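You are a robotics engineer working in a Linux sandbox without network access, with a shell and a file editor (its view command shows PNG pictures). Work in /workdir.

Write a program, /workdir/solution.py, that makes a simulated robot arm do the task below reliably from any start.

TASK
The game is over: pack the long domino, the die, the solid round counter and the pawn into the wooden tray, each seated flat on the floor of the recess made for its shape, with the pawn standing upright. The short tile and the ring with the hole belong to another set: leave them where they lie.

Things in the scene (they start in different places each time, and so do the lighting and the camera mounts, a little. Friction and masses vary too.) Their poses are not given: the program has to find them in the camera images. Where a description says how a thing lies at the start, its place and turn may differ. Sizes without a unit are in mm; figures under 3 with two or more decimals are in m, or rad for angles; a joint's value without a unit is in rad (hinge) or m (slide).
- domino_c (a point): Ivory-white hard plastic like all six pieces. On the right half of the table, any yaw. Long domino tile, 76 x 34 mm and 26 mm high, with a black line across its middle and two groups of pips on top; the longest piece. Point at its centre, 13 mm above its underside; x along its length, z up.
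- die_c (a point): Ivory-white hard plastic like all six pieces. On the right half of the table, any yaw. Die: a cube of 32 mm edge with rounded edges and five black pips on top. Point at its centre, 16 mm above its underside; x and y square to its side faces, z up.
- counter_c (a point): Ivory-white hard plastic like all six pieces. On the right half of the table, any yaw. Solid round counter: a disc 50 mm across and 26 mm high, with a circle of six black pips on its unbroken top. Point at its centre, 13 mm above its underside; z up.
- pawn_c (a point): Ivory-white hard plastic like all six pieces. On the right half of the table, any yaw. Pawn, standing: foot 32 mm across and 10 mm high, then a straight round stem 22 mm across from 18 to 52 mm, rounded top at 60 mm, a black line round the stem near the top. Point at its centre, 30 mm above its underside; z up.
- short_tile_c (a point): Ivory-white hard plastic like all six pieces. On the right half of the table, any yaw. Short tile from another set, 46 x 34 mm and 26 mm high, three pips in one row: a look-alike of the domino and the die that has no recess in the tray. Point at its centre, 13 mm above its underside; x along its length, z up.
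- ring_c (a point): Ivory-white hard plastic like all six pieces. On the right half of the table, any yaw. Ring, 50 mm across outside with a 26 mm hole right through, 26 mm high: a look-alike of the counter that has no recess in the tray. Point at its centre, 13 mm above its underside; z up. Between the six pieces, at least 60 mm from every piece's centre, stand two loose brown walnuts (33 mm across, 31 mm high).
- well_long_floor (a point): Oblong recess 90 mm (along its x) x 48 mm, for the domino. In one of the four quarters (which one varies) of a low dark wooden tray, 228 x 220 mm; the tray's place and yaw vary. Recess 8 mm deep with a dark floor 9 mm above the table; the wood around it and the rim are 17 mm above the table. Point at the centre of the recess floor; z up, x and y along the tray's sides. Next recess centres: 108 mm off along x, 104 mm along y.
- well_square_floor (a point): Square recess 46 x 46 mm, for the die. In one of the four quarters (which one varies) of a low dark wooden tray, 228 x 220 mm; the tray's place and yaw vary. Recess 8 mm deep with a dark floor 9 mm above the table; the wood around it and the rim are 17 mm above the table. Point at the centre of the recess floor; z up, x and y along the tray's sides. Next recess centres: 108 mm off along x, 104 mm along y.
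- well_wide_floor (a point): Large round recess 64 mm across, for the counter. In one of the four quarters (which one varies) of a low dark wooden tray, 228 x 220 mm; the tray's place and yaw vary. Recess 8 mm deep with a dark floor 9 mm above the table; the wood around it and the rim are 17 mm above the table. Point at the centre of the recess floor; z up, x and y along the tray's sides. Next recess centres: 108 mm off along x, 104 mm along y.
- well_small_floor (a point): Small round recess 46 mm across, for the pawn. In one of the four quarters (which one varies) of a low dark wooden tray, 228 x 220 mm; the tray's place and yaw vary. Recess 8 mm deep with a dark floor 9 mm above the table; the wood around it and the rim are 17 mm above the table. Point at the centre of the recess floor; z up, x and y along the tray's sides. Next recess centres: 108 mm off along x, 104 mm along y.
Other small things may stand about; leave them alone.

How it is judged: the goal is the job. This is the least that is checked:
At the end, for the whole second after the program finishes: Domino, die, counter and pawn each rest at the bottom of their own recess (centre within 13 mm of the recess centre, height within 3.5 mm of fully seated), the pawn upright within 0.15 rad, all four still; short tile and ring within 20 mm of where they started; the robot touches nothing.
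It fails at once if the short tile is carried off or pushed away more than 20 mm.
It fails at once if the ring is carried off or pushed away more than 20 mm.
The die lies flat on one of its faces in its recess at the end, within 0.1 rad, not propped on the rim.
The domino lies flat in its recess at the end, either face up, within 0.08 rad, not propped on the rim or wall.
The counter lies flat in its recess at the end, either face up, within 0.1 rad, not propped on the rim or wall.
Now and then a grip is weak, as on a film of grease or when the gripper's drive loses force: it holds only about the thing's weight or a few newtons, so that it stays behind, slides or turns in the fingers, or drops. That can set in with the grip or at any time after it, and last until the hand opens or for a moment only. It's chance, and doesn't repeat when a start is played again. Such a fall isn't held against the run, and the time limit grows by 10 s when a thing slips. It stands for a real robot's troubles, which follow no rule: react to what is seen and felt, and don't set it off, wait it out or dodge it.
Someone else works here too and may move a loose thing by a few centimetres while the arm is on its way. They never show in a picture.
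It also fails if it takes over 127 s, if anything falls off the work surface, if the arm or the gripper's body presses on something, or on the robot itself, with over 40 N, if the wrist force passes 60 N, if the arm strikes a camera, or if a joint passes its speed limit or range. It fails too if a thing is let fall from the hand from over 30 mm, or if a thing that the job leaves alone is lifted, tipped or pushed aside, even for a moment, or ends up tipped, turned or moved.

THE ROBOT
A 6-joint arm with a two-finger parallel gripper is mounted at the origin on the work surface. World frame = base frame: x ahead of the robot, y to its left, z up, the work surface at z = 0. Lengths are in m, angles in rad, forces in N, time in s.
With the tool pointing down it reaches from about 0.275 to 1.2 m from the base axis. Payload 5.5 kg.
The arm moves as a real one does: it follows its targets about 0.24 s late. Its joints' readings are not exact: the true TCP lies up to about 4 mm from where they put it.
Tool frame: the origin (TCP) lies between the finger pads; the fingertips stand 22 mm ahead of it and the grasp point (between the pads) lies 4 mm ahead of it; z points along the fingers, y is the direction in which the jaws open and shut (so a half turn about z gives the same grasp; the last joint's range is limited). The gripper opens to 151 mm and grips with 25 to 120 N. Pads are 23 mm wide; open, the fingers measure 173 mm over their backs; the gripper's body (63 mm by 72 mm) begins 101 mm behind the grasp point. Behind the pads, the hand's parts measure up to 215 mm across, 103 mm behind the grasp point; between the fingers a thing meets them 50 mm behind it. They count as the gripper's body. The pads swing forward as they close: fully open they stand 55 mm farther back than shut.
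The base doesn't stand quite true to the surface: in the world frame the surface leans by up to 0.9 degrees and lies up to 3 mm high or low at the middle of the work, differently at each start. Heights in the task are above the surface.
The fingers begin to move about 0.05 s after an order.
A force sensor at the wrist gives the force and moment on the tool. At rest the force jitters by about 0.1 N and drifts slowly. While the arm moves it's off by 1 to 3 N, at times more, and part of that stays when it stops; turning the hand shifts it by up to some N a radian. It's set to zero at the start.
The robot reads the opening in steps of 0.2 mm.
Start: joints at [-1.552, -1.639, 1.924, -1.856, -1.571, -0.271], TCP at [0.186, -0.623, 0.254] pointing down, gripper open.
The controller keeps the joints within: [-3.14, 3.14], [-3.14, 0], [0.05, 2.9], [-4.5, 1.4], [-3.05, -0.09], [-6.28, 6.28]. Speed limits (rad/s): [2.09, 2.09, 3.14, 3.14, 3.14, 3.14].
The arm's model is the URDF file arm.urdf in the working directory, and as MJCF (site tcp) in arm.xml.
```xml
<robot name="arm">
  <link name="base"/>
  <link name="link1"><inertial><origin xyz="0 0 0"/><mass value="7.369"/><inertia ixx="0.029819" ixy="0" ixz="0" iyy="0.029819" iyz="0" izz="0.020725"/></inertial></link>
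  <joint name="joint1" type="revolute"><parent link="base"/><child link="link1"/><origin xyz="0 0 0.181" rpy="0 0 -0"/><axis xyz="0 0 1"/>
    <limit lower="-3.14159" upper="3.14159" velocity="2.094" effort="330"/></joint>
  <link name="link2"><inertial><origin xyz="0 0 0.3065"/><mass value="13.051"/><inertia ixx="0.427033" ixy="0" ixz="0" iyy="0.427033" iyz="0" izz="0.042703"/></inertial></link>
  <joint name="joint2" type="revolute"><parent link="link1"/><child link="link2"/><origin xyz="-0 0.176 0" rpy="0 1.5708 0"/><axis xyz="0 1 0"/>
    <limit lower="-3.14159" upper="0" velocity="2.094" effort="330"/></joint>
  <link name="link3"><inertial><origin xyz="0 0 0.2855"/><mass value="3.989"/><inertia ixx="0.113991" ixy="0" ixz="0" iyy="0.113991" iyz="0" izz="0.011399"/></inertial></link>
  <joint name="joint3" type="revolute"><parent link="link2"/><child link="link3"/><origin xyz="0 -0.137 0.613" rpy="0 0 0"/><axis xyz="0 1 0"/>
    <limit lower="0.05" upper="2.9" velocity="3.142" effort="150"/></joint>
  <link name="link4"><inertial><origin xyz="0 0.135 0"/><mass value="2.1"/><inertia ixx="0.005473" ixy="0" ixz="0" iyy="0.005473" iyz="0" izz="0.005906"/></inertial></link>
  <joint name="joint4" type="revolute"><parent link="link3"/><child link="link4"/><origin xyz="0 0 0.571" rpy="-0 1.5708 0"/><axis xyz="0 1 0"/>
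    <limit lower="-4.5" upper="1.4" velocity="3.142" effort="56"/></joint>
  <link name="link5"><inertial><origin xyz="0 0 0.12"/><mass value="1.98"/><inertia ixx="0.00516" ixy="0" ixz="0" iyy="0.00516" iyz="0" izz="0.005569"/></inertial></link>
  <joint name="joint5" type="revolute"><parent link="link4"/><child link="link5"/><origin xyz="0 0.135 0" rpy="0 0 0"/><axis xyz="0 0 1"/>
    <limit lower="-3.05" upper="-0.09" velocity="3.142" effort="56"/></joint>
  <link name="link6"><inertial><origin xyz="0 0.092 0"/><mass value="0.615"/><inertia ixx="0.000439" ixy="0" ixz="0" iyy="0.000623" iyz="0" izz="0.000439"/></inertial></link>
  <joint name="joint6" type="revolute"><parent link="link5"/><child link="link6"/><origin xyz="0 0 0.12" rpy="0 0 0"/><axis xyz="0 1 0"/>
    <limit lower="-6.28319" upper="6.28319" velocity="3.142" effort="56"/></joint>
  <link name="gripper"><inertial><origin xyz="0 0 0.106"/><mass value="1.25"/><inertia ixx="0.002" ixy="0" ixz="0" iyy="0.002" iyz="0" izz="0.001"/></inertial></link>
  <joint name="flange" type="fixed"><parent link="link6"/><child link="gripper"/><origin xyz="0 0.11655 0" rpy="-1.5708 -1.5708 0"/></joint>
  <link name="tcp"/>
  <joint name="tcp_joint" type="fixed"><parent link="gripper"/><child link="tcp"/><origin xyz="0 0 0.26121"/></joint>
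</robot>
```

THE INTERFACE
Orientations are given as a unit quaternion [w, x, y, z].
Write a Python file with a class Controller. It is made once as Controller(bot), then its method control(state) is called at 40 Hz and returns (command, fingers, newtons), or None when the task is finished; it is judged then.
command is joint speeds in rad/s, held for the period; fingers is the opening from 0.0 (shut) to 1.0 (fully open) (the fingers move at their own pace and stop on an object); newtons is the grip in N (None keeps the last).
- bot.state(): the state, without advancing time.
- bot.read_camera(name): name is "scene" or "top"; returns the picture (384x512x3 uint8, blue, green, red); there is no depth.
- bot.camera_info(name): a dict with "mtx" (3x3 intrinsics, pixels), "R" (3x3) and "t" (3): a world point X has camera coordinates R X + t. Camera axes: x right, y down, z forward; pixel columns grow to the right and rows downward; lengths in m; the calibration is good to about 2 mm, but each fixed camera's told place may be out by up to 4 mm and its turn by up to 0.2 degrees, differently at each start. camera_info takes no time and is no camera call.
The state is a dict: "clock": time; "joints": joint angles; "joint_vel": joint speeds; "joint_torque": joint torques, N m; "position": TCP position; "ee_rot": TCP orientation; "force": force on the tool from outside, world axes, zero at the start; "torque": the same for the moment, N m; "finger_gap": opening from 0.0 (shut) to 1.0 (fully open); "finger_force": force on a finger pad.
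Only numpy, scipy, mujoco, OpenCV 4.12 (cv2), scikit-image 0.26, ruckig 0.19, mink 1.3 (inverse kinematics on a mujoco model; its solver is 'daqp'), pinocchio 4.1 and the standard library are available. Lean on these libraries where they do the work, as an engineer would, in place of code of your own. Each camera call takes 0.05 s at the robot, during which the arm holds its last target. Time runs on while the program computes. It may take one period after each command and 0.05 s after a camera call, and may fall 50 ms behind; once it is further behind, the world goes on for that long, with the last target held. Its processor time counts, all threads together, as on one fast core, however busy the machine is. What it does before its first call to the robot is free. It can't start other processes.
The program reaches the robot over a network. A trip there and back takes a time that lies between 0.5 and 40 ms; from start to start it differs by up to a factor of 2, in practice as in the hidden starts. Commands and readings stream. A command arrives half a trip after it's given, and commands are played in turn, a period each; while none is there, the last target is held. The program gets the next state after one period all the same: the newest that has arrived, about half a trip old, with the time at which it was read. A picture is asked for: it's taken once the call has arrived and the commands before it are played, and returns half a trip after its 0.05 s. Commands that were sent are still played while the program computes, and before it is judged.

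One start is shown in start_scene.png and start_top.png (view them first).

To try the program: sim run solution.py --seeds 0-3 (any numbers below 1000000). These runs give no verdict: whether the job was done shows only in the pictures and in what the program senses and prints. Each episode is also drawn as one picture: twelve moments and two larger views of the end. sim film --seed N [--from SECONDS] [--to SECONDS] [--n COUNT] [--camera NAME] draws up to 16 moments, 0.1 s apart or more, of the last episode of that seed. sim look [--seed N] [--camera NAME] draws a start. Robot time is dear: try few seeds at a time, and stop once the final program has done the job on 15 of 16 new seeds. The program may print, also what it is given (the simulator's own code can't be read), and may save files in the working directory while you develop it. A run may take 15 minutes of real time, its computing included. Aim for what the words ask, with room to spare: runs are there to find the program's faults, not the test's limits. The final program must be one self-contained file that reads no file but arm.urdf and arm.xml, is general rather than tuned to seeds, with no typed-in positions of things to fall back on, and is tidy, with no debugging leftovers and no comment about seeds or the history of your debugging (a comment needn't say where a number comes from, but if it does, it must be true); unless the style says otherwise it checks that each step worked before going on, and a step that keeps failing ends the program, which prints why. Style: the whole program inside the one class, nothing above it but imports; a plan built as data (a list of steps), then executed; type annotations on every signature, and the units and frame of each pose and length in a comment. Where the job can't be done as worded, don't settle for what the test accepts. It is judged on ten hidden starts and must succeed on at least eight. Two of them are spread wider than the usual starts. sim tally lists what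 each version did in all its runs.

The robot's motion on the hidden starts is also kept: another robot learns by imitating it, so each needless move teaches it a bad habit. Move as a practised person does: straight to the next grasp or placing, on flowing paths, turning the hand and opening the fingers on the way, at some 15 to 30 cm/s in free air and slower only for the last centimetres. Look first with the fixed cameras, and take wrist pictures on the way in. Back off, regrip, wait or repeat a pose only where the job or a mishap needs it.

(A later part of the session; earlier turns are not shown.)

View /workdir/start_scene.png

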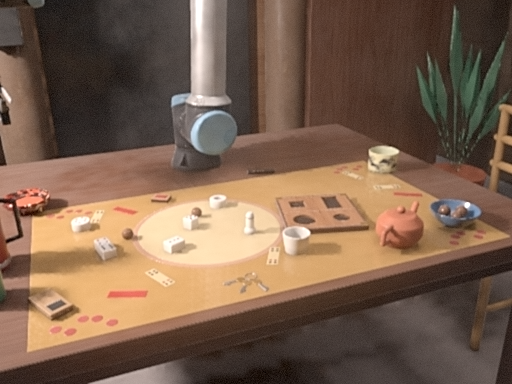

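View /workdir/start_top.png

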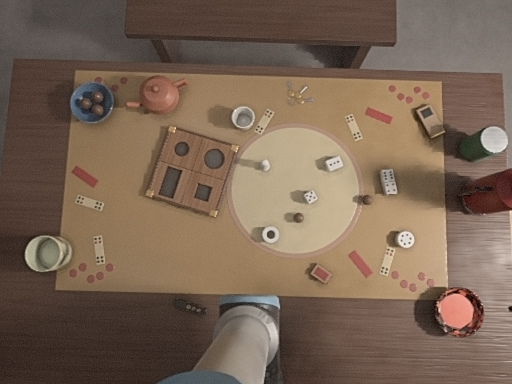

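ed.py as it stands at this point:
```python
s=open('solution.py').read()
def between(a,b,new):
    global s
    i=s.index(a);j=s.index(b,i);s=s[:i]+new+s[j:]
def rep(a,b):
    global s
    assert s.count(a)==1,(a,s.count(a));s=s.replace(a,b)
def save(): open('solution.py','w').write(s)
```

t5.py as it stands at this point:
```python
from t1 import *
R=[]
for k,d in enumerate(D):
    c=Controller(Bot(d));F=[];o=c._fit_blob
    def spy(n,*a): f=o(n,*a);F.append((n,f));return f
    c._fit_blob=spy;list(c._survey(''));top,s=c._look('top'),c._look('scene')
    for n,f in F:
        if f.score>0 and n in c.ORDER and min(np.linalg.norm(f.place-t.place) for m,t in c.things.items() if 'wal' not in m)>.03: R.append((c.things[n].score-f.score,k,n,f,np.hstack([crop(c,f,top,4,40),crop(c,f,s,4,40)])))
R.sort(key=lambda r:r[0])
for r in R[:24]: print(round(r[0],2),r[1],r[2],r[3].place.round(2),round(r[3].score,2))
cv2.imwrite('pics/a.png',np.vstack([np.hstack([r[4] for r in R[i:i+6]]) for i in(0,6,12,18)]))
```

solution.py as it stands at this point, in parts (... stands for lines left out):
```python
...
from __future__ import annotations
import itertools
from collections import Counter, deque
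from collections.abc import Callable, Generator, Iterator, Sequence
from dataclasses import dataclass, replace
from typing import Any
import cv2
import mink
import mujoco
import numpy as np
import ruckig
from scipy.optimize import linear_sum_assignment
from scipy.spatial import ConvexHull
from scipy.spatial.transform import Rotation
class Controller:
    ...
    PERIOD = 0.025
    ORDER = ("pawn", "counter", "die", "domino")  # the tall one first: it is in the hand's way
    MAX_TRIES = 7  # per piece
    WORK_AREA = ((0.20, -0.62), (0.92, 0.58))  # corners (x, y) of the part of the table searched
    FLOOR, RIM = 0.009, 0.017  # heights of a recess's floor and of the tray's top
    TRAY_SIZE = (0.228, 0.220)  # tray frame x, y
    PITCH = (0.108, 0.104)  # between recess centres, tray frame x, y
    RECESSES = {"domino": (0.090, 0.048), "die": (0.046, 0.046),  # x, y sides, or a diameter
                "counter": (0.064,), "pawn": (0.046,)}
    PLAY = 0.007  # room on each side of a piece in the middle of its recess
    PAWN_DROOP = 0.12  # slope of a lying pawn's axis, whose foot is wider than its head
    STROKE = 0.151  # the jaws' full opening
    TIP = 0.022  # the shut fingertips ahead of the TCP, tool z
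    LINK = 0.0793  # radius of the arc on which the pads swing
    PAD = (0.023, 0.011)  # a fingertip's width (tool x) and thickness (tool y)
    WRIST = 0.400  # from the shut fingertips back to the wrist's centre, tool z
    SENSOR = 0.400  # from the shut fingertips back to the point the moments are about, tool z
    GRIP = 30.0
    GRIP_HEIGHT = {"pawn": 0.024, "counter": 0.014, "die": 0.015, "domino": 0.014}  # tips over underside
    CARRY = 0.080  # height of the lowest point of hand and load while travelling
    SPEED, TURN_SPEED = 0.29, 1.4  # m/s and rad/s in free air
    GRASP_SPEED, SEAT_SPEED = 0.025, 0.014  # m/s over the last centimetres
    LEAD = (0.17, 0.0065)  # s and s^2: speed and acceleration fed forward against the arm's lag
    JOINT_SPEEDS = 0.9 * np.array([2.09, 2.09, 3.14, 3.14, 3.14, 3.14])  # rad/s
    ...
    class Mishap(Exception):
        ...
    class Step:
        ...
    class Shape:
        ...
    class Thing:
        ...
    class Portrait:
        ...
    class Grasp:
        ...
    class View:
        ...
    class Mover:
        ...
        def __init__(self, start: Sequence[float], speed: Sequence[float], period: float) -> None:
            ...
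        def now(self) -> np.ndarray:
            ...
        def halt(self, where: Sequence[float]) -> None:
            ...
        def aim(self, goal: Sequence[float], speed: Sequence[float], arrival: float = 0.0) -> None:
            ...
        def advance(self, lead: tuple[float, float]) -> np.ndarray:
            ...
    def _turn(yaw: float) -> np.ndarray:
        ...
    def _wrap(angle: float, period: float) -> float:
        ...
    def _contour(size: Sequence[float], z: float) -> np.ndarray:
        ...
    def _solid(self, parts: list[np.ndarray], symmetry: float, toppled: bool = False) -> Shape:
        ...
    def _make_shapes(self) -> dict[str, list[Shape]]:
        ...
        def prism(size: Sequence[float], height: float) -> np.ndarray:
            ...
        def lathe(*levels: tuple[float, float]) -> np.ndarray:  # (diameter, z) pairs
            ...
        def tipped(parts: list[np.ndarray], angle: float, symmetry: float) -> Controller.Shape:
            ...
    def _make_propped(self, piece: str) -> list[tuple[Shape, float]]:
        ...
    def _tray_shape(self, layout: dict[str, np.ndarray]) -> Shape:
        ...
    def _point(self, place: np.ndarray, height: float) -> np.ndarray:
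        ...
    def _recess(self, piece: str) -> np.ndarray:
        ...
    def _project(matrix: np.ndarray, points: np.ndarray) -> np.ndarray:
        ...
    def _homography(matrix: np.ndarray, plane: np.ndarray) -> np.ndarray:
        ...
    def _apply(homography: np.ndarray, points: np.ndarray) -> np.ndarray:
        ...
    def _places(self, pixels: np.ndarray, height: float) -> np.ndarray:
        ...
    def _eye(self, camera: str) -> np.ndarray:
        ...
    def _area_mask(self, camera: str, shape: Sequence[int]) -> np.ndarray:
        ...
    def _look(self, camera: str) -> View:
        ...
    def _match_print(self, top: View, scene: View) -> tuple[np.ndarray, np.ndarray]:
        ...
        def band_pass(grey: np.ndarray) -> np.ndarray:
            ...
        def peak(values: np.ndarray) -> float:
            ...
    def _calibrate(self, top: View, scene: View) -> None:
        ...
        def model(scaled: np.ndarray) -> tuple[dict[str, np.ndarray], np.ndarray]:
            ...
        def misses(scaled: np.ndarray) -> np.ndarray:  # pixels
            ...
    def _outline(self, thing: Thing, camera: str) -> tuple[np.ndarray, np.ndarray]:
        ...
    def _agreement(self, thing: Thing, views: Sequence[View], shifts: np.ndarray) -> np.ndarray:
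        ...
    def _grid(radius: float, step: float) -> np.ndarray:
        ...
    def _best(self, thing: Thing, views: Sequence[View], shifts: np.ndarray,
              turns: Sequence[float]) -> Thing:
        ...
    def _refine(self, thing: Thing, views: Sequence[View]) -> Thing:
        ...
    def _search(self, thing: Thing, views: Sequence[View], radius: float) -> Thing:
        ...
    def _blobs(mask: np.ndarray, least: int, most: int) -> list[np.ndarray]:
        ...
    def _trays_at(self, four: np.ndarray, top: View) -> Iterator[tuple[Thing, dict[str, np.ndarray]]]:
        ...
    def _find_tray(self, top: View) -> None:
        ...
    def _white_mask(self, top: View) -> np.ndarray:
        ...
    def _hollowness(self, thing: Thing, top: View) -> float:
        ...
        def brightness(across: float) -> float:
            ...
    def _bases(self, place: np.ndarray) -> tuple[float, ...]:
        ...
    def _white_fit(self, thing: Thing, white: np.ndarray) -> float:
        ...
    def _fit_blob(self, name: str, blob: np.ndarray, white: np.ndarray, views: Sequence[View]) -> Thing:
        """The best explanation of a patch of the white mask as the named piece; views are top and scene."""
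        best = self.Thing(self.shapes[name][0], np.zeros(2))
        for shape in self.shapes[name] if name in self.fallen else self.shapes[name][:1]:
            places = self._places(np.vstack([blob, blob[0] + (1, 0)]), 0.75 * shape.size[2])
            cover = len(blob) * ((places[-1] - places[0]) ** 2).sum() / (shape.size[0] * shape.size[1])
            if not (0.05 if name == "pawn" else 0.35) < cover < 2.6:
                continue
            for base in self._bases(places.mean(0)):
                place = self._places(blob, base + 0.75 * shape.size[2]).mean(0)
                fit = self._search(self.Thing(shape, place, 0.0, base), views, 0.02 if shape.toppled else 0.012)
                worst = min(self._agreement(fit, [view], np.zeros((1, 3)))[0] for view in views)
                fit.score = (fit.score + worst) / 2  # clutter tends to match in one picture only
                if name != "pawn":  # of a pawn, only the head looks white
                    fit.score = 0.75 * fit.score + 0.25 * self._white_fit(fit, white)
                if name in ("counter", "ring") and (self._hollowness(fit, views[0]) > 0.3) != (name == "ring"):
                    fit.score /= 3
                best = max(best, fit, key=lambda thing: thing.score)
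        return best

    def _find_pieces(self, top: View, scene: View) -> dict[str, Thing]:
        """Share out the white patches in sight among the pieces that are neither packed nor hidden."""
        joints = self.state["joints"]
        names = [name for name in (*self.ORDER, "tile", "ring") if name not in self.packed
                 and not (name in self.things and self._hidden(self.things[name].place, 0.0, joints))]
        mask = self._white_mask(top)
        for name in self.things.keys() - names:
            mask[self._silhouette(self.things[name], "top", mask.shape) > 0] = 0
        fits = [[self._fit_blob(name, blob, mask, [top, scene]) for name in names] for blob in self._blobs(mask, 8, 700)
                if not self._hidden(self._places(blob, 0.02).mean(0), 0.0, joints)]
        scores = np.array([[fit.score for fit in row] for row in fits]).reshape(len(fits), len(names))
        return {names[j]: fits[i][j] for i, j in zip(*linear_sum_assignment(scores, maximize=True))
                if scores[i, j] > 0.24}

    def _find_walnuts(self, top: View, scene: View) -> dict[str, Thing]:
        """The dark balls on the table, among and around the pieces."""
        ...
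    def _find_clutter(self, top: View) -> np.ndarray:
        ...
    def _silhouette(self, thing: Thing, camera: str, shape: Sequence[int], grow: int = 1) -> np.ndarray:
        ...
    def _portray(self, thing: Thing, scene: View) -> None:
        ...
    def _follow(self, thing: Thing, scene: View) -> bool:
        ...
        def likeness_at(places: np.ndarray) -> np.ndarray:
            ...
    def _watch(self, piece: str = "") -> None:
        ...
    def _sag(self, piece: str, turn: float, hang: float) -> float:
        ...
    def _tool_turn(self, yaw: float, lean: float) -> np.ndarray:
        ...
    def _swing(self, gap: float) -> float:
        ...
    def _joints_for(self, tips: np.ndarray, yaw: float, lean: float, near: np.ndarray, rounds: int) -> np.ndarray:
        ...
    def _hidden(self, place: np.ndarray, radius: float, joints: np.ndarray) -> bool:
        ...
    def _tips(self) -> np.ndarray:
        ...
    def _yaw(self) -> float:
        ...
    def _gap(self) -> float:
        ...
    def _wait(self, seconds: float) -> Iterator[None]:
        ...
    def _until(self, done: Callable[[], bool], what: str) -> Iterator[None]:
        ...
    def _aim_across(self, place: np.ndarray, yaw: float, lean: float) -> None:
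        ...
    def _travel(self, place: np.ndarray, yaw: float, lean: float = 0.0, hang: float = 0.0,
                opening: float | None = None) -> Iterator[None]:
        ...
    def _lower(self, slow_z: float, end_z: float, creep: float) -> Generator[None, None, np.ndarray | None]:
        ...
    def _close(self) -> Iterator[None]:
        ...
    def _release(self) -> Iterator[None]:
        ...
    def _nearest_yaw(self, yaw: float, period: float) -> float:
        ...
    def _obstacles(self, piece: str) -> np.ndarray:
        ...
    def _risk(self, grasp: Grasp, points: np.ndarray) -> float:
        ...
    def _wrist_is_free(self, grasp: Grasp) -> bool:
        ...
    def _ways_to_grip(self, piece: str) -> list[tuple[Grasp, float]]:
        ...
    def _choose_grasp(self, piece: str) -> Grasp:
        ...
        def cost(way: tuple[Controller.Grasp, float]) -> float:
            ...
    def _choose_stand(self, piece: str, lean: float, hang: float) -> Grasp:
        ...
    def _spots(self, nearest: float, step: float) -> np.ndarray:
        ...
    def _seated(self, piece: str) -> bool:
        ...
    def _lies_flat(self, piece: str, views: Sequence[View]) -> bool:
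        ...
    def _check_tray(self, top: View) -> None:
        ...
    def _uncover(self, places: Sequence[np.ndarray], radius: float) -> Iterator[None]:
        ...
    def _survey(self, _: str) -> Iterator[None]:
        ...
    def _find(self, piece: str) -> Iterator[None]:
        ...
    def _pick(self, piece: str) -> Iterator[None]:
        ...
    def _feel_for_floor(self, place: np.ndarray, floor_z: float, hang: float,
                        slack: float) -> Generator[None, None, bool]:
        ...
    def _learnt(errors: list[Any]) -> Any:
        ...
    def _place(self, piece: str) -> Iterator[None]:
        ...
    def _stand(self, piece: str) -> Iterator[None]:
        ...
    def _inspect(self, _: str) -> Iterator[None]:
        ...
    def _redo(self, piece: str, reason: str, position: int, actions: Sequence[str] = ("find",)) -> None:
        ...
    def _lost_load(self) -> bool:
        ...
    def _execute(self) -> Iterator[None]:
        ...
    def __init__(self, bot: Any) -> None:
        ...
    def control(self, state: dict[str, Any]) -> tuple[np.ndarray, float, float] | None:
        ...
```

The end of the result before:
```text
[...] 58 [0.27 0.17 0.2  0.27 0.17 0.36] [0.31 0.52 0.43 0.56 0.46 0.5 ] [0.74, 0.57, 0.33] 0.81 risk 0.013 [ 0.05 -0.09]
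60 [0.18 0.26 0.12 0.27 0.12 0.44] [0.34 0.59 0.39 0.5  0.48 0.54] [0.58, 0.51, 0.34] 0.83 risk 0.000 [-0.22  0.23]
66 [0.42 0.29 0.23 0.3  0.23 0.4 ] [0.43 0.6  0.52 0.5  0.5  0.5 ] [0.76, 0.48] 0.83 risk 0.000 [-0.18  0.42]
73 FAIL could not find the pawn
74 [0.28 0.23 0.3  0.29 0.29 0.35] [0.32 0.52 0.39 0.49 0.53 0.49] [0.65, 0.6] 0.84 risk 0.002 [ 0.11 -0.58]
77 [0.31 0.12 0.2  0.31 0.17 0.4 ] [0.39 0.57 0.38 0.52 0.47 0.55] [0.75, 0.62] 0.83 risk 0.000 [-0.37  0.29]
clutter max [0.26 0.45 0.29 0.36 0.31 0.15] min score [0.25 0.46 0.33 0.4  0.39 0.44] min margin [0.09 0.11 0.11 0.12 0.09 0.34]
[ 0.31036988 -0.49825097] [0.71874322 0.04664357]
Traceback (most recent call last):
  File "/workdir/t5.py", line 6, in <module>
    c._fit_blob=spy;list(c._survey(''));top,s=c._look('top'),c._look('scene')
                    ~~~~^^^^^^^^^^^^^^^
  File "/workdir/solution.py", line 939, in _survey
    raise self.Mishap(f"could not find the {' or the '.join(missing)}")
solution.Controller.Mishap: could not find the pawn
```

```bash
cd /workdir; wc solution.py; python - <<'E'
from ed import *
rep("scores[i, j] > 0.24","scores[i, j] > 0.17")
rep('''        scores = np.array([[fit.score for fit in row] for row in fits]).reshape(len(fits), len(names))
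''','''        scores = np.array([[fit.score for fit in row] for row in fits]).reshape(len(fits), len(names))
        for (i, j), _ in np.ndenumerate(scores):
            if names[j] in self.things:  # things do not stray far
                scores[i, j] -= 0.3 * np.linalg.norm(fits[i][j].place - self.things[names[j]].place)
        scores = np.maximum(scores, 0.0)
''')
save()
E
OMP_NUM_THREADS=1 python t5.py | head -12
```

View /workdir/pics/a.png

```text
 1175  7609 66704 solution.py
0.09 30 pawn [ 0.42 -0.59] 0.22
0.11 30 pawn [ 0.45 -0.59] 0.2
0.11 33 pawn [ 0.43 -0.59] 0.26
0.11 46 pawn [ 0.33 -0.6 ] 0.17
0.11 46 pawn [ 0.36 -0.6 ] 0.17
0.11 49 counter [0.81 0.06] 0.34
0.12 77 counter [0.79 0.06] 0.45
0.12 6 die [0.79 0.06] 0.23
0.12 49 domino [ 0.79 -0.51] 0.36
0.12 33 pawn [ 0.42 -0.59] 0.25
0.12 23 pawn [ 0.44 -0.59] 0.24
0.13 34 pawn [ 0.58 -0.6 ] 0.13
```

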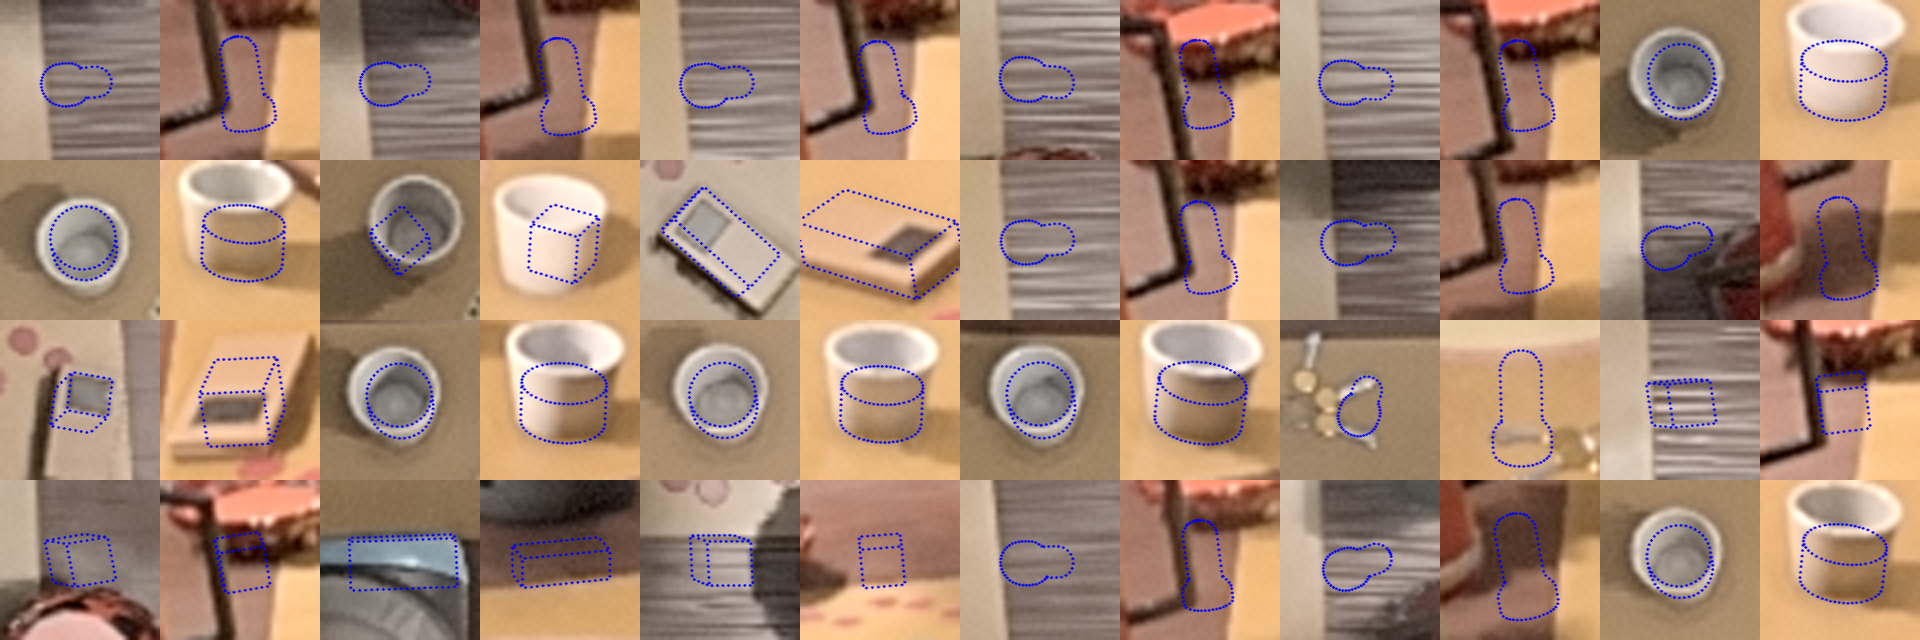

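```bash
cd /workdir; python - <<'E'
from ed import *
rep('''                if name in ("counter", "ring") and (self._hollowness(fit, views[0]) > 0.3) != (name == "ring"):
                    fit.score /= 3
''','''                if name in ("counter", "ring") and (self._hollowness(fit, views[0]) > 0.15) != (name == "ring"):
                    fit.score /= 3
                if np.abs(fit.place - self.WORK_AREA).min() < 0.05:  # bare wood, whose glints mislead
                    fit.score *= 0.6
''')
save()
E
OMP_NUM_THREADS=1 python t4.py | tail -2; sed -n 1,620p solution.py | cut -c1-140 | head -c 29000
```

```bash
cd /workdir; grep -n "    def \|class " solution.py | cut -c1-70 | tr -s ' ' | paste - - ; awk 'length>115' solution.py | wc -l
```

```text
clutter max [0.17 0.45 0.29 0.36 0.31 0.32] min score [0.24 0.46 0.33 0.4  0.39 0.44] min margin [0.14 0.11 0.11 0.12 0.09 0.2 ]
[ 0.31036988 -0.49825097] [0.71874322 0.04664357]
"""Pack the domino, die, counter and pawn into their recesses in the tray."""
from __future__ import annotations

import itertools
from collections import Counter, deque
from collections.abc import Callable, Generator, Iterator, Sequence
from dataclasses import dataclass, replace
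from typing import Any

import cv2
import mink
import mujoco
import numpy as np
import ruckig
from scipy.optimize import linear_sum_assignment
from scipy.spatial import ConvexHull
from scipy.spatial.transform import Rotation


class Controller:
    """Finds things by fitting their outlines to the pictures, then runs a list of steps.

    Lengths are in m, angles in rad, forces in N and times in s. Places (x, y), points
    (x, y, z) and yaws (about z) are in the world frame unless a comment says otherwise.
    A "height" is measured up from the table's surface, which leans in the world frame.
    """

    PERIOD = 0.025
    ORDER = ("pawn", "counter", "die", "domino")  # the tall one first: it is in the hand's way
    MAX_TRIES = 7  # per piece

    WORK_AREA = ((0.20, -0.62), (0.92, 0.58))  # corners (x, y) of the part of the table searched
    FLOOR, RIM = 0.009, 0.017  # heights of a recess's floor and of the tray's top
    TRAY_SIZE = (0.228, 0.220)  # tray frame x, y
    PITCH = (0.108, 0.104)  # between recess centres, tray frame x, y
    RECESSES = {"domino": (0.090, 0.048), "die": (0.046, 0.046),  # x, y sides, or a diameter
                "counter": (0.064,), "pawn": (0.046,)}
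    PLAY = 0.007  # room on each side of a piece in the middle of its recess
    PAWN_DROOP = 0.12  # slope of a lying pawn's axis, whose foot is wider than its head

    STROKE = 0.151  # the jaws' full opening
    TIP = 0.022  # the shut fingertips ahead of the TCP, tool z
    LINK = 0.0793  # radius of the arc on which the pads swing
    PAD = (0.023, 0.011)  # a fingertip's width (tool x) and thickness (tool y)
    WRIST = 0.400  # from the shut fingertips back to the wrist's centre, tool z
    SENSOR = 0.400  # from the shut fingertips back to the point the moments are about, tool z
    GRIP = 30.0
    GRIP_HEIGHT = {"pawn": 0.024, "counter": 0.014, "die": 0.015, "domino": 0.014}  # tips over underside

    CARRY = 0.080  # height of the lowest point of hand and load while travelling
    SPEED, TURN_SPEED = 0.29, 1.4  # m/s and rad/s in free air
    GRASP_SPEED, SEAT_SPEED = 0.025, 0.014  # m/s over the last centimetres
    LEAD = (0.17, 0.0065)  # s and s^2: speed and acceleration fed forward against the arm's lag
    JOINT_SPEEDS = 0.9 * np.array([2.09, 2.09, 3.14, 3.14, 3.14, 3.14])  # rad/s

    # ------------------------------------------------------------------ data

    class Mishap(Exception):
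        """A step did not work; the text says why."""

    @dataclass(frozen=True)
    class Step:
        """One entry of the plan."""

        action: str
        piece: str = ""

    @dataclass(eq=False)
    class Shape:
        """A thing in one posture. Own frame: origin under its middle, z up."""

        size: tuple[float, float, float]  # extent along own x, y, z
        symmetry: float  # smallest turn about z that leaves it the same; 0 if round
        ends: np.ndarray  # (n, 2, 3) end points of its edges, own frame
        faces: np.ndarray  # (n, 2, 3) normals of the two faces that meet in each edge
        part: np.ndarray  # (n,) the convex part each edge belongs to
        toppled: bool = False  # its proper upward axis lies along own x

    @dataclass(eq=False)
    class Thing:
        """Where a thing was seen."""

        shape: Controller.Shape
        place: np.ndarray  # (x, y) of its middle
        yaw: float = 0.0
        base: float = 0.0  # height of its underside
        score: float = 0.0  # how well the pictures agree, 0 to 1
        portrait: Controller.Portrait | None = None

    @dataclass
    class Portrait:
        """How a thing looked to the scene camera when it was last surveyed."""

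        place: np.ndarray  # (x, y) where it then was
        corner: tuple[int, int]  # pixel (column, row) at which the patch begins
        edges: np.ndarray
        mask: np.ndarray

    @dataclass
    class Grasp:
        """A pose of the hand on a piece."""

        tips: np.ndarray  # world point where the tips would be if shut
        yaw: float  # of tool x; the jaws move square to it
        lean: float  # of the wrist away from the vertical, toward tool x
        width: float  # of the piece between the jaws
        opening: float  # of the jaws on the way in

    @dataclass
    class View:
        """One picture and the maps made from it."""

        camera: str
        image: np.ndarray  # blue, green, red as floats
        edges: np.ndarray  # edge strength times (cos, sin) of twice the gradient's angle

    class Mover:
        """A group of coordinates that glide to a goal which may change at any time."""

        def __init__(self, start: Sequence[float], speed: Sequence[float], period: float) -> None:
            self.planner = ruckig.Ruckig(len(start), period)
            self.input, self.output = ruckig.InputParameter(len(start)), ruckig.OutputParameter(len(start))
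            self.input.max_velocity = list(speed)
            self.input.max_acceleration = [2.8 * v for v in speed]
            self.input.max_jerk = [18 * v for v in speed]
            self.input.synchronization = ruckig.Synchronization.Phase
            self.halt(start)

        @property
        def now(self) -> np.ndarray:
            """The coordinates as planned for this moment."""
            return np.array(self.input.current_position)

        def halt(self, where: Sequence[float]) -> None:
            """Stand still at once."""
            self.input.current_position = self.input.target_position = list(where)
            self.input.current_velocity = self.input.target_velocity = [0.0] * len(where)
            self.input.current_acceleration = [0.0] * len(where)
            self.time_left = 0.0

        def aim(self, goal: Sequence[float], speed: Sequence[float], arrival: float = 0.0) -> None:
            """Head for a goal, no faster than the given speeds, to pass it at the arrival speed."""
            self.input.target_position, self.input.max_velocity = list(goal), list(speed)
            self.input.target_velocity = [arrival] * len(goal)
            self.time_left = np.inf

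        def advance(self, lead: tuple[float, float]) -> np.ndarray:
            """Go on by one period; returns the coordinates to send to a lagging arm."""
            self.planner.update(self.input, self.output)
            self.output.pass_to_input(self.input)
            self.time_left = max(0.0, self.output.trajectory.duration - self.output.time)
            return self.now + lead @ np.array([self.output.new_velocity, self.output.new_acceleration])

    # ------------------------------------------------------------ geometry

    @staticmethod
    def _turn(yaw: float) -> np.ndarray:
        """Rotation matrix about z."""
        c, s = np.cos(yaw), np.sin(yaw)
        return np.array([[c, -s, 0.0], [s, c, 0.0], [0.0, 0.0, 1.0]])

    @staticmethod
    def _wrap(angle: float, period: float) -> float:
        """The angle nearest zero that differs from the given one by whole periods."""
        return (angle + period / 2) % period - period / 2

    @staticmethod
    def _contour(size: Sequence[float], z: float) -> np.ndarray:
        """Corners of a level rectangle (two sides given) or circle (a diameter) round the z axis."""
        if len(size) == 2:
            xy = np.array([[1, 1], [-1, 1], [-1, -1], [1, -1]]) * size / 2
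        else:
            angles = np.arange(20) * np.pi / 10
            xy = np.c_[np.cos(angles), np.sin(angles)] * size[0] / 2
        return np.c_[xy, np.full(len(xy), z)]

    def _solid(self, parts: list[np.ndarray], symmetry: float, toppled: bool = False) -> Shape:
        """The union of the convex hulls of point sets, centred and set down on z = 0."""
        low, high = np.vstack(parts).min(0), np.vstack(parts).max(0)
        origin = np.r_[(low + high)[:2] / 2, low[2]]
        ends, faces, part = [], [], []
        for index, points in enumerate(parts):
            hull = ConvexHull(points)
            normals = hull.equations[:, :3]
            for a, corner in itertools.product(range(len(normals)), range(3)):
                b = hull.neighbors[a, corner]
                if a < b and normals[a] @ normals[b] < 0.9999:
                    ends.append(points[np.delete(hull.simplices[a], corner)] - origin)
                    faces.append(normals[[a, b]])
                    part.append(index)
        return self.Shape(tuple(high - low), symmetry, np.array(ends), np.array(faces),
                          np.array(part), toppled)

    def _make_shapes(self) -> dict[str, list[Shape]]:
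        """Each kind of thing: its proper posture first, then those it can land in when it falls."""
        def prism(size: Sequence[float], height: float) -> np.ndarray:
            return np.vstack([self._contour(size, 0.0), self._contour(size, height)])

        def lathe(*levels: tuple[float, float]) -> np.ndarray:  # (diameter, z) pairs
            return np.vstack([self._contour((across,), z) for across, z in levels])

        def tipped(parts: list[np.ndarray], angle: float, symmetry: float) -> Controller.Shape:
            about_y = Rotation.from_euler("y", angle)
            return self._solid([about_y.apply(p) for p in parts], symmetry, toppled=True)

        disc = prism((0.050,), 0.026)
        domino = prism((0.076, 0.034), 0.026)
        pawn = [lathe((0.032, 0.0), (0.032, 0.010), (0.022, 0.018)),
                lathe((0.022, 0.016), (0.022, 0.052), (0.016, 0.0575), (0.006, 0.060))]
        walnut = lathe(*[(0.033 * np.cos(a), 0.0155 * np.sin(a)) for a in np.linspace(-1.3, 1.3, 7)])
        quarter = np.pi / 2
        return {
            "domino": [self._solid([domino], np.pi),
                       tipped([domino @ self._turn(quarter)], quarter, np.pi),
                       tipped([domino], quarter, np.pi)],
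            "die": [self._solid([prism((0.031, 0.031), 0.032)], quarter)],
            "counter": [self._solid([disc], 0.0), tipped([disc], quarter, np.pi)],
            "pawn": [self._solid(pawn, 0.0), tipped(pawn, quarter + self.PAWN_DROOP, 2 * np.pi)],
            "tile": [self._solid([prism((0.046, 0.034), 0.026)], np.pi)],
            "ring": [self._solid([disc], 0.0)],
            "walnut": [self._solid([walnut], 0.0)],
            "tray": [self._solid([prism(self.TRAY_SIZE, self.RIM)], np.pi)],
        }

    def _make_propped(self, piece: str) -> list[tuple[Shape, float]]:
        """A piece with its +x side up on the rim, and the yaws, tray frame, at which that can be."""
        shape, ways = self.shapes[piece][0], []
        for turn in np.arange(4) * np.pi / 2 if shape.symmetry else (0.0,):
            parts = [shape.ends[shape.part == k].reshape(-1, 3) @ self._turn(turn) for k in np.unique(shape.part)]
            slope = Rotation.from_euler("y", -np.arcsin((self.RIM - self.FLOOR) / np.ptp(parts[0][:, 0])))
            propped = self._solid([slope.apply(np.unique(part, axis=0)) for part in parts], 2 * np.pi)
            ways += [(propped, yaw) for yaw in ((turn,) if shape.symmetry else np.arange(8) * np.pi / 4)]
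        return ways

    def _tray_shape(self, layout: dict[str, np.ndarray]) -> Shape:
        """The dark outlines of the recesses, given their centres (x, y) in the tray frame.

        They lie between rim and floor: the near wall hides some floor and the far wall is light.
        """
        ends = []
        for piece, size in self.RECESSES.items():
            corners = self._contour(size, (self.FLOOR + self.RIM) / 2) + np.r_[layout[piece], 0.0]
            ends.extend(zip(corners, np.roll(corners, 1, axis=0)))
        faces = np.tile([[0.0, 0.0, 1.0], [0.0, 0.0, -1.0]], (len(ends), 1, 1))
        return self.Shape((*self.TRAY_SIZE, self.RIM), 2 * np.pi, np.array(ends), faces,
                          np.zeros(len(ends), int))

    def _point(self, place: np.ndarray, height: float) -> np.ndarray:
        """World points at a height above places (..., 2) on the table."""
        z = place @ self.plane[:2] + self.plane[2] + height
        return np.concatenate([place, z[..., None]], axis=-1)

    def _recess(self, piece: str) -> np.ndarray:
        """Place of the centre of a piece's recess."""
        return self.tray.place + self._turn(self.tray.yaw)[:2, :2] @ self.layout[piece]

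    @staticmethod
    def _project(matrix: np.ndarray, points: np.ndarray) -> np.ndarray:
        """Pixels (column, row) of world points under a 3x4 camera matrix."""
        rays = points @ matrix[:, :3].T + matrix[:, 3]
        return rays[..., :2] / rays[..., 2:]

    @staticmethod
    def _homography(matrix: np.ndarray, plane: np.ndarray) -> np.ndarray:
        """The map from places on the plane z = plane . (x, y, 1) to pixels."""
        return matrix @ np.array([[1, 0, 0], [0, 1, 0], plane, [0, 0, 1]])

    @staticmethod
    def _apply(homography: np.ndarray, points: np.ndarray) -> np.ndarray:
        """Points (n, 2) sent through a homography."""
        rays = np.reshape(points, (-1, 2)) @ homography[:, :2].T + homography[:, 2]
        return rays[:, :2] / rays[:, 2:]

    def _places(self, pixels: np.ndarray, height: float) -> np.ndarray:
        """Places (n, 2) of things at a known height seen at pixels of the top camera."""
        forward = self._homography(self.cameras["top"], self.plane + [0, 0, height])
        return self._apply(np.linalg.inv(forward), pixels)

    def _eye(self, camera: str) -> np.ndarray:
        """World point of a camera's optical centre."""
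        return -np.linalg.solve(self.cameras[camera][:, :3], self.cameras[camera][:, 3])

    def _area_mask(self, camera: str, shape: Sequence[int]) -> np.ndarray:
        """The pixels of a picture that show the work area."""
        (x0, y0), (x1, y1) = self.WORK_AREA
        corners = np.array([[x0, y0, 0], [x1, y0, 0], [x1, y1, 0], [x0, y1, 0]])
        return cv2.fillConvexPoly(np.zeros(shape[:2], np.uint8),
                                  self._project(self.cameras[camera], corners).astype(np.int32), 1)

    # ---------------------------------------------------------- perception

    def _look(self, camera: str) -> View:
        """Take a picture and find its edges."""
        image = self.bot.read_camera(camera).astype(np.float32)
        cos2 = sin2 = energy = 0.0
        for colour in (0, 2):
            smooth = cv2.GaussianBlur(cv2.log(image[..., colour] + 40), (3, 3), 0.6)
            dx = cv2.Scharr(smooth, -1, 1, 0, scale=1 / 32)
            dy = cv2.Scharr(smooth, -1, 0, 1, scale=1 / 32)
            cos2, sin2 = cos2 + dx * dx - dy * dy, sin2 + 2 * dx * dy
            energy = energy + dx * dx + dy * dy
        weight = 1 / (energy + 0.06 * np.sqrt(energy) + 2e-4)  # strong edges saturate
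        return self.View(camera, image, cv2.merge([cos2 * weight, sin2 * weight]))

    def _match_print(self, top: View, scene: View) -> tuple[np.ndarray, np.ndarray]:
        """Pixels in the top and in the scene picture that show the same marks on the table."""
        def band_pass(grey: np.ndarray) -> np.ndarray:
            grey = np.log(grey + 10)
            return cv2.GaussianBlur(grey, (0, 0), 0.7) - cv2.GaussianBlur(grey, (0, 0), 3)

        def peak(values: np.ndarray) -> float:
            return 0.5 * (values[0] - values[2]) / (values[0] - 2 * values[1] + values[2])

        rows, columns = scene.image.shape[:2]
        to_scene = (self._homography(self.cameras["scene"], self.plane)
                    @ np.linalg.inv(self._homography(self.cameras["top"], self.plane)))
        stretch = np.array([[1, 0, 0], [0, 3, 1], [0, 0, 1]])  # against aliasing
        tall = cv2.warpPerspective(top.image[..., 1], stretch @ to_scene, (columns, 3 * rows))
        expected = band_pass(cv2.resize(tall, (columns, rows), interpolation=cv2.INTER_AREA))
        seen = band_pass(scene.image[..., 1])
        mask = self._area_mask("scene", seen.shape)
        mask[:, :16] = mask[:, -16:] = mask[:16] = mask[-16:] = 0
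        sources, targets = [], []
        for u, v in cv2.goodFeaturesToTrack(expected, 400, 0.003, 5, mask=mask, blockSize=5)[:, 0].astype(int):
            likeness = cv2.matchTemplate(seen[v - 12:v + 13, u - 14:u + 15],
                                         expected[v - 5:v + 6, u - 8:u + 9], cv2.TM_CCOEFF_NORMED)
            _, best, _, (i, j) = cv2.minMaxLoc(likeness)
            if best > 0.75 and 0 < i < 12 and 0 < j < 14:
                sources.append((u, v))
                targets.append((u + i - 6 + peak(likeness[j, i - 1:i + 2]),
                                v + j - 7 + peak(likeness[j - 1:j + 2, i])))
        if len(sources) < 8:
            raise self.Mishap("the two cameras see too little in common to find the table")
        return self._apply(np.linalg.inv(to_scene), sources), np.array(targets)

    def _calibrate(self, top: View, scene: View) -> None:
        """Find the table's plane and the small camera errors that make the two pictures agree."""
        in_top, in_scene = self._match_print(top, scene)
        # Expected spread of each camera's shift and turn, then of the table's slopes and middle z.
        spread = np.r_[np.tile([0.002] * 3 + [0.0016] * 3, 2), 0.008, 0.008, 0.002]

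        def model(scaled: np.ndarray) -> tuple[dict[str, np.ndarray], np.ndarray]:
            errors, cameras = scaled * spread, {}
            for (name, info), error in zip(self.told.items(), errors[:12].reshape(2, 6)):
                turn = Rotation.from_rotvec(error[3:]).as_matrix() @ info["R"]
                cameras[name] = info["mtx"] @ np.c_[turn, turn @ (info["R"].T @ info["t"] - error[:3])]
            return cameras, np.r_[errors[12:14], errors[14] - errors[12:14] @ np.mean(self.WORK_AREA, 0)]

        def misses(scaled: np.ndarray) -> np.ndarray:  # pixels
            cameras, plane = model(scaled)
            to_scene = (self._homography(cameras["scene"], plane)
                        @ np.linalg.inv(self._homography(cameras["top"], plane)))
            return (self._apply(to_scene, in_top) - in_scene).ravel()

        unit = np.eye(len(spread))
        start = misses(np.zeros(len(spread)))
        slope = np.stack([misses(step) - start for step in unit], axis=1)
        weight = np.ones(len(start))
        for tolerance in np.geomspace(3.0, 0.45, 14):  # sheds the matches on things that stand up
            scaled = np.linalg.solve(slope.T * weight @ slope + 0.25 * unit, -slope.T * weight @ start)
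            squares = ((start + slope @ scaled).reshape(-1, 2) ** 2).sum(1)
            weight = np.repeat(1 / (1 + squares / tolerance ** 2) ** 2, 2)
        self.cameras, self.plane = model(scaled)

    def _outline(self, thing: Thing, camera: str) -> tuple[np.ndarray, np.ndarray]:
        """Pixels along a thing's visible edges, and the weights that read an edge map there."""
        shape, turn = thing.shape, self._turn(thing.yaw)
        origin = self._point(thing.place, thing.base)
        sight = (self._eye(camera) - origin) @ turn - shape.ends[:, 0]
        facing = np.einsum("nfk,nk->nf", shape.faces, sight) > 0
        limb = facing[:, 0] != facing[:, 1]
        shown = limb | (facing[:, 0] & ((shape.faces[:, 0] * shape.faces[:, 1]).sum(1) < 0.5))
        ends = self._project(self.cameras[camera], shape.ends[shown] @ turn.T + origin)
        along = ends[:, 1] - ends[:, 0]
        length = np.hypot(*along.T) + 1e-9
        count = np.ceil(length / 1.5).astype(int)
        edge = np.repeat(np.arange(len(count)), count)
        share = (np.arange(len(edge)) - (np.cumsum(count) - count)[edge] + 0.5) / count[edge]
        pixels = ends[edge, 0] + share[:, None] * along[edge]
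        weight = (length / count)[edge]
        part = shape.part[shown]
        if part.any():  # one part hides the other's edges
            for index in np.unique(part):
                hull = cv2.convexHull(ends[part == index].reshape(-1, 2).astype(np.float32))
                for k in np.flatnonzero(part[edge] != index):
                    weight[k] *= cv2.pointPolygonTest(hull, pixels[k], True) < 0.3
        angle = 2 * np.arctan2(along[edge, 0], -along[edge, 1])
        return pixels, np.c_[np.cos(angle), np.sin(angle)] * (weight / weight.sum())[:, None]

    def _agreement(self, thing: Thing, views: Sequence[View], shifts: np.ndarray) -> np.ndarray:
        """How well the pictures' edges bear out a thing moved by each of the world shifts (n, 3)."""
        middle = self._point(thing.place, thing.base + thing.shape.size[2] / 2)
        total = np.zeros(len(shifts))
        for view in views:
            pixels, weights = self._outline(thing, view.camera)
            matrix = self.cameras[view.camera]
            moves = self._project(matrix, middle + shifts) - self._project(matrix, middle)
            where = moves.astype(np.float32)[:, None] + pixels.astype(np.float32)
            found = cv2.remap(view.edges, where, None,
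                              cv2.INTER_CUBIC if len(shifts) < 100 else cv2.INTER_LINEAR)
            total += found.reshape(len(shifts), -1) @ weights.astype(np.float32).ravel()
        return total / len(views)

    @staticmethod
    def _grid(radius: float, step: float) -> np.ndarray:
        """Level shifts (n, 3) on a square grid, out to a radius."""
        ticks = np.arange(-round(radius / step), round(radius / step) + 1) * step
        shifts = np.stack(np.meshgrid(ticks, ticks, [0.0]), -1).reshape(-1, 3)
        return shifts[np.linalg.norm(shifts, axis=1) <= radius + step / 2]

    def _best(self, thing: Thing, views: Sequence[View], shifts: np.ndarray,
              turns: Sequence[float]) -> Thing:
        """The best of all the given shifts and turns of a thing."""
        turns = turns if thing.shape.symmetry else [0.0]
        scores = np.array([self._agreement(replace(thing, yaw=thing.yaw + turn), views, shifts)
                           for turn in turns])
        i, j = np.unravel_index(scores.argmax(), scores.shape)
        return replace(thing, place=thing.place + shifts[j, :2], yaw=thing.yaw + turns[i],
                       score=float(scores[i, j]))

    def _refine(self, thing: Thing, views: Sequence[View]) -> Thing:
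        """Polish a pose that is already within a few millimetres."""
        for step in (0.001, 0.0003):
            turns = np.arange(-2, 3) * step / (0.5 * max(thing.shape.size[:2]))
            thing = self._best(thing, views, self._grid(3 * step, step), turns)
        return thing

    def _search(self, thing: Thing, views: Sequence[View], radius: float) -> Thing:
        """The best pose of any yaw within a radius of a thing's place."""
        turns = np.arange(0.0, thing.shape.symmetry, 0.0105 / max(thing.shape.size[:2]))
        return self._refine(self._best(thing, views, self._grid(radius, 0.0025), turns), views)

    @staticmethod
    def _blobs(mask: np.ndarray, least: int, most: int) -> list[np.ndarray]:
        """Pixels (column, row) of each connected patch of a mask within a range of pixel counts."""
        count, labels, stats, _ = cv2.connectedComponentsWithStats(mask.astype(np.uint8), connectivity=4)
        return [np.argwhere(labels[y:y + h, x:x + w] == label)[:, ::-1] + (x, y)
                for label, (x, y, w, h, area) in zip(range(1, count), stats[1:]) if least <= area <= most]

    def _trays_at(self, four: np.ndarray, top: View) -> Iterator[tuple[Thing, dict[str, np.ndarray]]]:
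        """Fitted trays and their layouts, if four places, sorted by size of patch, can be recesses."""
        spokes = four - four.mean(0)
        if np.abs(np.hypot(*spokes.T) - np.hypot(*self.PITCH) / 2).max() > 0.008:
            return
        by_size = sorted(self.RECESSES, key=lambda piece: (self.RECESSES[piece][0], len(self.RECESSES[piece])))
        angle = np.angle(-((spokes @ [1, 1j]) ** 4).sum()) / 4  # the spokes are the tray's diagonals
        for yaw, order in itertools.product((angle, angle + np.pi / 2), (by_size, by_size[1::-1] + by_size[2:])):
            layout = dict(zip(order, np.sign(spokes @ self._turn(yaw)[:2, :2]) * self.PITCH / 2))
            yield self._refine(self.Thing(self._tray_shape(layout), four.mean(0), yaw), [top]), layout

    def _find_tray(self, top: View) -> None:
        """Find four dark patches that lie like the recesses, and fit the tray to them."""
        red = top.image[..., 2]
        around = cv2.morphologyEx(cv2.medianBlur(red, 3), cv2.MORPH_CLOSE, np.ones((27, 27), np.uint8))
        inside = self._area_mask("top", red.shape) > 0
        for darkness in (0.6, 0.7, 0.5, 0.8):
            dark = cv2.morphologyEx(np.uint8(inside & (red < darkness * around)), cv2.MORPH_OPEN,
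                                    np.ones((5, 5), np.uint8))
            places = [self._places(blob, self.RIM).mean(0) for blob in sorted(self._blobs(dark, 110, 750), key=len)]
            fits = [fit for four in itertools.combinations(places, 4) for fit in self._trays_at(np.array(four), top)]
            tray, layout = max(fits, key=lambda fit: fit[0].score, default=(None, {}))
            if tray is not None and tray.score > 0.65:
                self.tray, self.layout = self._refine(tray, [top]), layout
                return
        raise self.Mishap("the tray is not in sight")

    def _white_mask(self, top: View) -> np.ndarray:
        """The pixels of the top picture that are white rather than the table's yellow."""
        blue, green, red = cv2.split(cv2.GaussianBlur(top.image, (3, 3), 0.7))
        paleness = np.clip(blue / (np.maximum(red, green) + 1), 0, 1)
        around = cv2.medianBlur(np.uint8(paleness * 255), 41) / 255  # glare makes the table pale too
        inside = self._area_mask("top", red.shape) > 0
        white = inside & (paleness > np.maximum(0.83, around + 0.035)) & (blue > 0.6 * np.median(red[inside]))
        return cv2.morphologyEx(np.uint8(white), cv2.MORPH_CLOSE, np.ones((3, 3), np.uint8))

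    def _hollowness(self, thing: Thing, top: View) -> float:
        """How much darker the middle of a disc's top is than its border, 0 to 1."""
        def brightness(across: float) -> float:
            points = self._point(thing.place, thing.base) + self._contour((across,), thing.shape.size[2])
            pixels = self._project(self.cameras["top"], points).astype(np.float32)
            return float(cv2.remap(top.image, pixels[None], None, cv2.INTER_LINEAR)[..., 0].mean())

        return 1 - brightness(0.010) / brightness(0.040)

    def _bases(self, place: np.ndarray) -> tuple[float, ...]:
        """The heights at which something can rest at a place."""
        local = (place - self.tray.place) @ self._turn(self.tray.yaw)[:2, :2]
        beyond = (np.abs(local) - np.array(self.TRAY_SIZE) / 2).max()
        if beyond > 0.02:
            return (0.0,)
        return (self.FLOOR, self.RIM) if beyond < -0.01 else (0.0, self.FLOOR, self.RIM)

    def _white_fit(self, thing: Thing, white: np.ndarray) -> float:
        """1 if a thing's outline in the top picture is full of white and has none around it, at worst 0."""
        inside = self._silhouette(thing, "top", white.shape, 0)
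        around = self._silhouette(thing, "top", white.shape, 5) - self._silhouette(thing, "top", white.shape, 1)
        return max(0.0, cv2.mean(white, inside)[0] - 2 * cv2.mean(white, around)[0])

    def _fit_blob(self, name: str, blob: np.ndarray, white: np.ndarray, views: Sequence[View]) -> Thing:
        """The best explanation of a patch of the white mask as the named piece; views are top and scene."""
        best = self.Thing(self.shapes[name][0], np.zeros(2))
        for shape in self.shapes[name] if name in self.fallen else self.shapes[name][:1]:
            places = self._places(np.vstack([blob, blob[0] + (1, 0)]), 0.75 * shape.size[2])
            cover = len(blob) * ((places[-1] - places[0]) ** 2).sum() / (shape.size[0] * shape.size[1])
            if not (0.05 if name == "pawn" else 0.35) < cover < 2.6:
                continue
            for base in self._bases(places.mean(0)):
                place = self._places(blob, base + 0.75 * shape.size[2]).mean(0)
                fit = self._search(self.Thing(shape, place, 0.0, base), views, 0.02 if shape.toppled else 0.012)
                worst = min(self._agreement(fit, [view], np.zeros((1, 3)))[0] for view in views)
                fit.score = (fit.score + worst) / 2  # clutter tends to match in one picture only
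                if name != "pawn":  # of a pawn, only the head looks white
                    fit.score = 0.75 * fit.score + 0.25 * self._white_fit(fit, white)
                if name in ("counter", "ring") and (self._hollowness(fit, views[0]) > 0.15) != (name == "ring"):
                    fit.score /= 3
                if np.abs(fit.place - self.WORK_AREA).min() < 0.05:  # bare wood, whose glints mislead
```

```text
20:class Controller:	58: class Mishap(Exception):
62: class Step:	69: class Shape:
80: class Thing:	91: class Portrait:
100: class Grasp:	110: class View:
117: class Mover:	120: def __init__(self, start: Sequence[float], speed: Sequence
130: def now(self) -> np.ndarray:	134: def halt(self, where: Sequence[float]) -> None:
141: def aim(self, goal: Sequence[float], speed: Sequence[float	147: def advance(self, lead: tuple[float, float]) -> np.ndarray
157: def _turn(yaw: float) -> np.ndarray:	163: def _wrap(angle: float, period: float) -> float:
168: def _contour(size: Sequence[float], z: float) -> np.ndarray:	177: def _solid(self, parts: list[np.ndarray], symmetry: float, top
194: def _make_shapes(self) -> dict[str, list[Shape]]:	196: def prism(size: Sequence[float], height: float) -> np.ndar
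199: def lathe(*levels: tuple[float, float]) -> np.ndarray: # 	202: def tipped(parts: list[np.ndarray], angle: float, symmetry
225: def _make_propped(self, piece: str) -> list[tuple[Shape, float	235: def _tray_shape(self, layout: dict[str, np.ndarray]) -> Shape:
248: def _point(self, place: np.ndarray, height: float) -> np.ndarr	253: def _recess(self, piece: str) -> np.ndarray:
258: def _project(matrix: np.ndarray, points: np.ndarray) -> np.nda	264: def _homography(matrix: np.ndarray, plane: np.ndarray) -> np.n
269: def _apply(homography: np.ndarray, points: np.ndarray) -> np.n	274: def _places(self, pixels: np.ndarray, height: float) -> np.nda
279: def _eye(self, camera: str) -> np.ndarray:	283: def _area_mask(self, camera: str, shape: Sequence[int]) -> np.
292: def _look(self, camera: str) -> View:	305: def _match_print(self, top: View, scene: View) -> tuple[np.nda
307: def band_pass(grey: np.ndarray) -> np.ndarray:	311: def peak(values: np.ndarray) -> float:
336: def _calibrate(self, top: View, scene: View) -> None:	342: def model(scaled: np.ndarray) -> tuple[dict[str, np.ndarra
349: def misses(scaled: np.ndarray) -> np.ndarray: # pixels	365: def _outline(self, thing: Thing, camera: str) -> tuple[np.ndar
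390: def _agreement(self, thing: Thing, views: Sequence[View], shif	405: def _grid(radius: float, step: float) -> np.ndarray:
411: def _best(self, thing: Thing, views: Sequence[View], shifts: n	421: def _refine(self, thing: Thing, views: Sequence[View]) -> Thin
428: def _search(self, thing: Thing, views: Sequence[View], radius:	434: def _blobs(mask: np.ndarray, least: int, most: int) -> list[np
440: def _trays_at(self, four: np.ndarray, top: View) -> Iterator[t	451: def _find_tray(self, top: View) -> None:
467: def _white_mask(self, top: View) -> np.ndarray:	476: def _hollowness(self, thing: Thing, top: View) -> float:
478: def brightness(across: float) -> float:	485: def _bases(self, place: np.ndarray) -> tuple[float, ...]:
493: def _white_fit(self, thing: Thing, white: np.ndarray) -> float	499: def _fit_blob(self, name: str, blob: np.ndarray, white: np.nda
521: def _find_pieces(self, top: View, scene: View) -> dict[str, Th	539: def _find_walnuts(self, top: View, scene: View) -> dict[str, T
555: def _find_clutter(self, top: View) -> np.ndarray:	562: def _silhouette(self, thing: Thing, camera: str, shape: Sequen
568: def _portray(self, thing: Thing, scene: View) -> None:	578: def _follow(self, thing: Thing, scene: View) -> bool:
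587: def likeness_at(places: np.ndarray) -> np.ndarray:	606: def _watch(self, piece: str = "") -> None:
613: def _sag(self, piece: str, turn: float, hang: float) -> float:	631: def _tool_turn(self, yaw: float, lean: float) -> np.ndarray:
635: def _swing(self, gap: float) -> float:	639: def _joints_for(self, tips: np.ndarray, yaw: float, lean: floa
649: def _hidden(self, place: np.ndarray, radius: float, joints: np	661: def _tips(self) -> np.ndarray:
667: def _yaw(self) -> float:	673: def _gap(self) -> float:
677: def _wait(self, seconds: float) -> Iterator[None]:	682: def _until(self, done: Callable[[], bool], what: str) -> Itera
690: def _aim_across(self, place: np.ndarray, yaw: float, lean: flo	696: def _travel(self, place: np.ndarray, yaw: float, lean: float =
714: def _lower(self, slow_z: float, end_z: float, creep: float) ->	746: def _close(self) -> Iterator[None]:
767: def _release(self) -> Iterator[None]:	777: def _nearest_yaw(self, yaw: float, period: float) -> float:
784: def _obstacles(self, piece: str) -> np.ndarray:	793: def _risk(self, grasp: Grasp, points: np.ndarray) -> float:
802: def _wrist_is_free(self, grasp: Grasp) -> bool:	810: def _ways_to_grip(self, piece: str) -> list[tuple[Grasp, float
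840: def _choose_grasp(self, piece: str) -> Grasp:	846: def cost(way: tuple[Controller.Grasp, float]) -> float:
853: def _choose_stand(self, piece: str, lean: float, hang: float) 	873: def _spots(self, nearest: float, step: float) -> np.ndarray:
878: def _seated(self, piece: str) -> bool:	887: def _lies_flat(self, piece: str, views: Sequence[View]) -> boo
896: def _check_tray(self, top: View) -> None:	918: def _uncover(self, places: Sequence[np.ndarray], radius: float
937: def _survey(self, _: str) -> Iterator[None]:	952: def _find(self, piece: str) -> Iterator[None]:
968: def _pick(self, piece: str) -> Iterator[None]:	993: def _feel_for_floor(self, place: np.ndarray, floor_z: float, h
1024: def _learnt(errors: list[Any]) -> Any:	1028: def _place(self, piece: str) -> Iterator[None]:
1052: def _stand(self, piece: str) -> Iterator[None]:	1067: def _inspect(self, _: str) -> Iterator[None]:
1074: def _redo(self, piece: str, reason: str, position: int, actio	1085: def _lost_load(self) -> bool:
1104: def _execute(self) -> Iterator[None]:	1130: def __init__(self, bot: Any) -> None:
1169: def control(self, state: dict[str, Any]) -> tuple[np.ndarray,	
8
```

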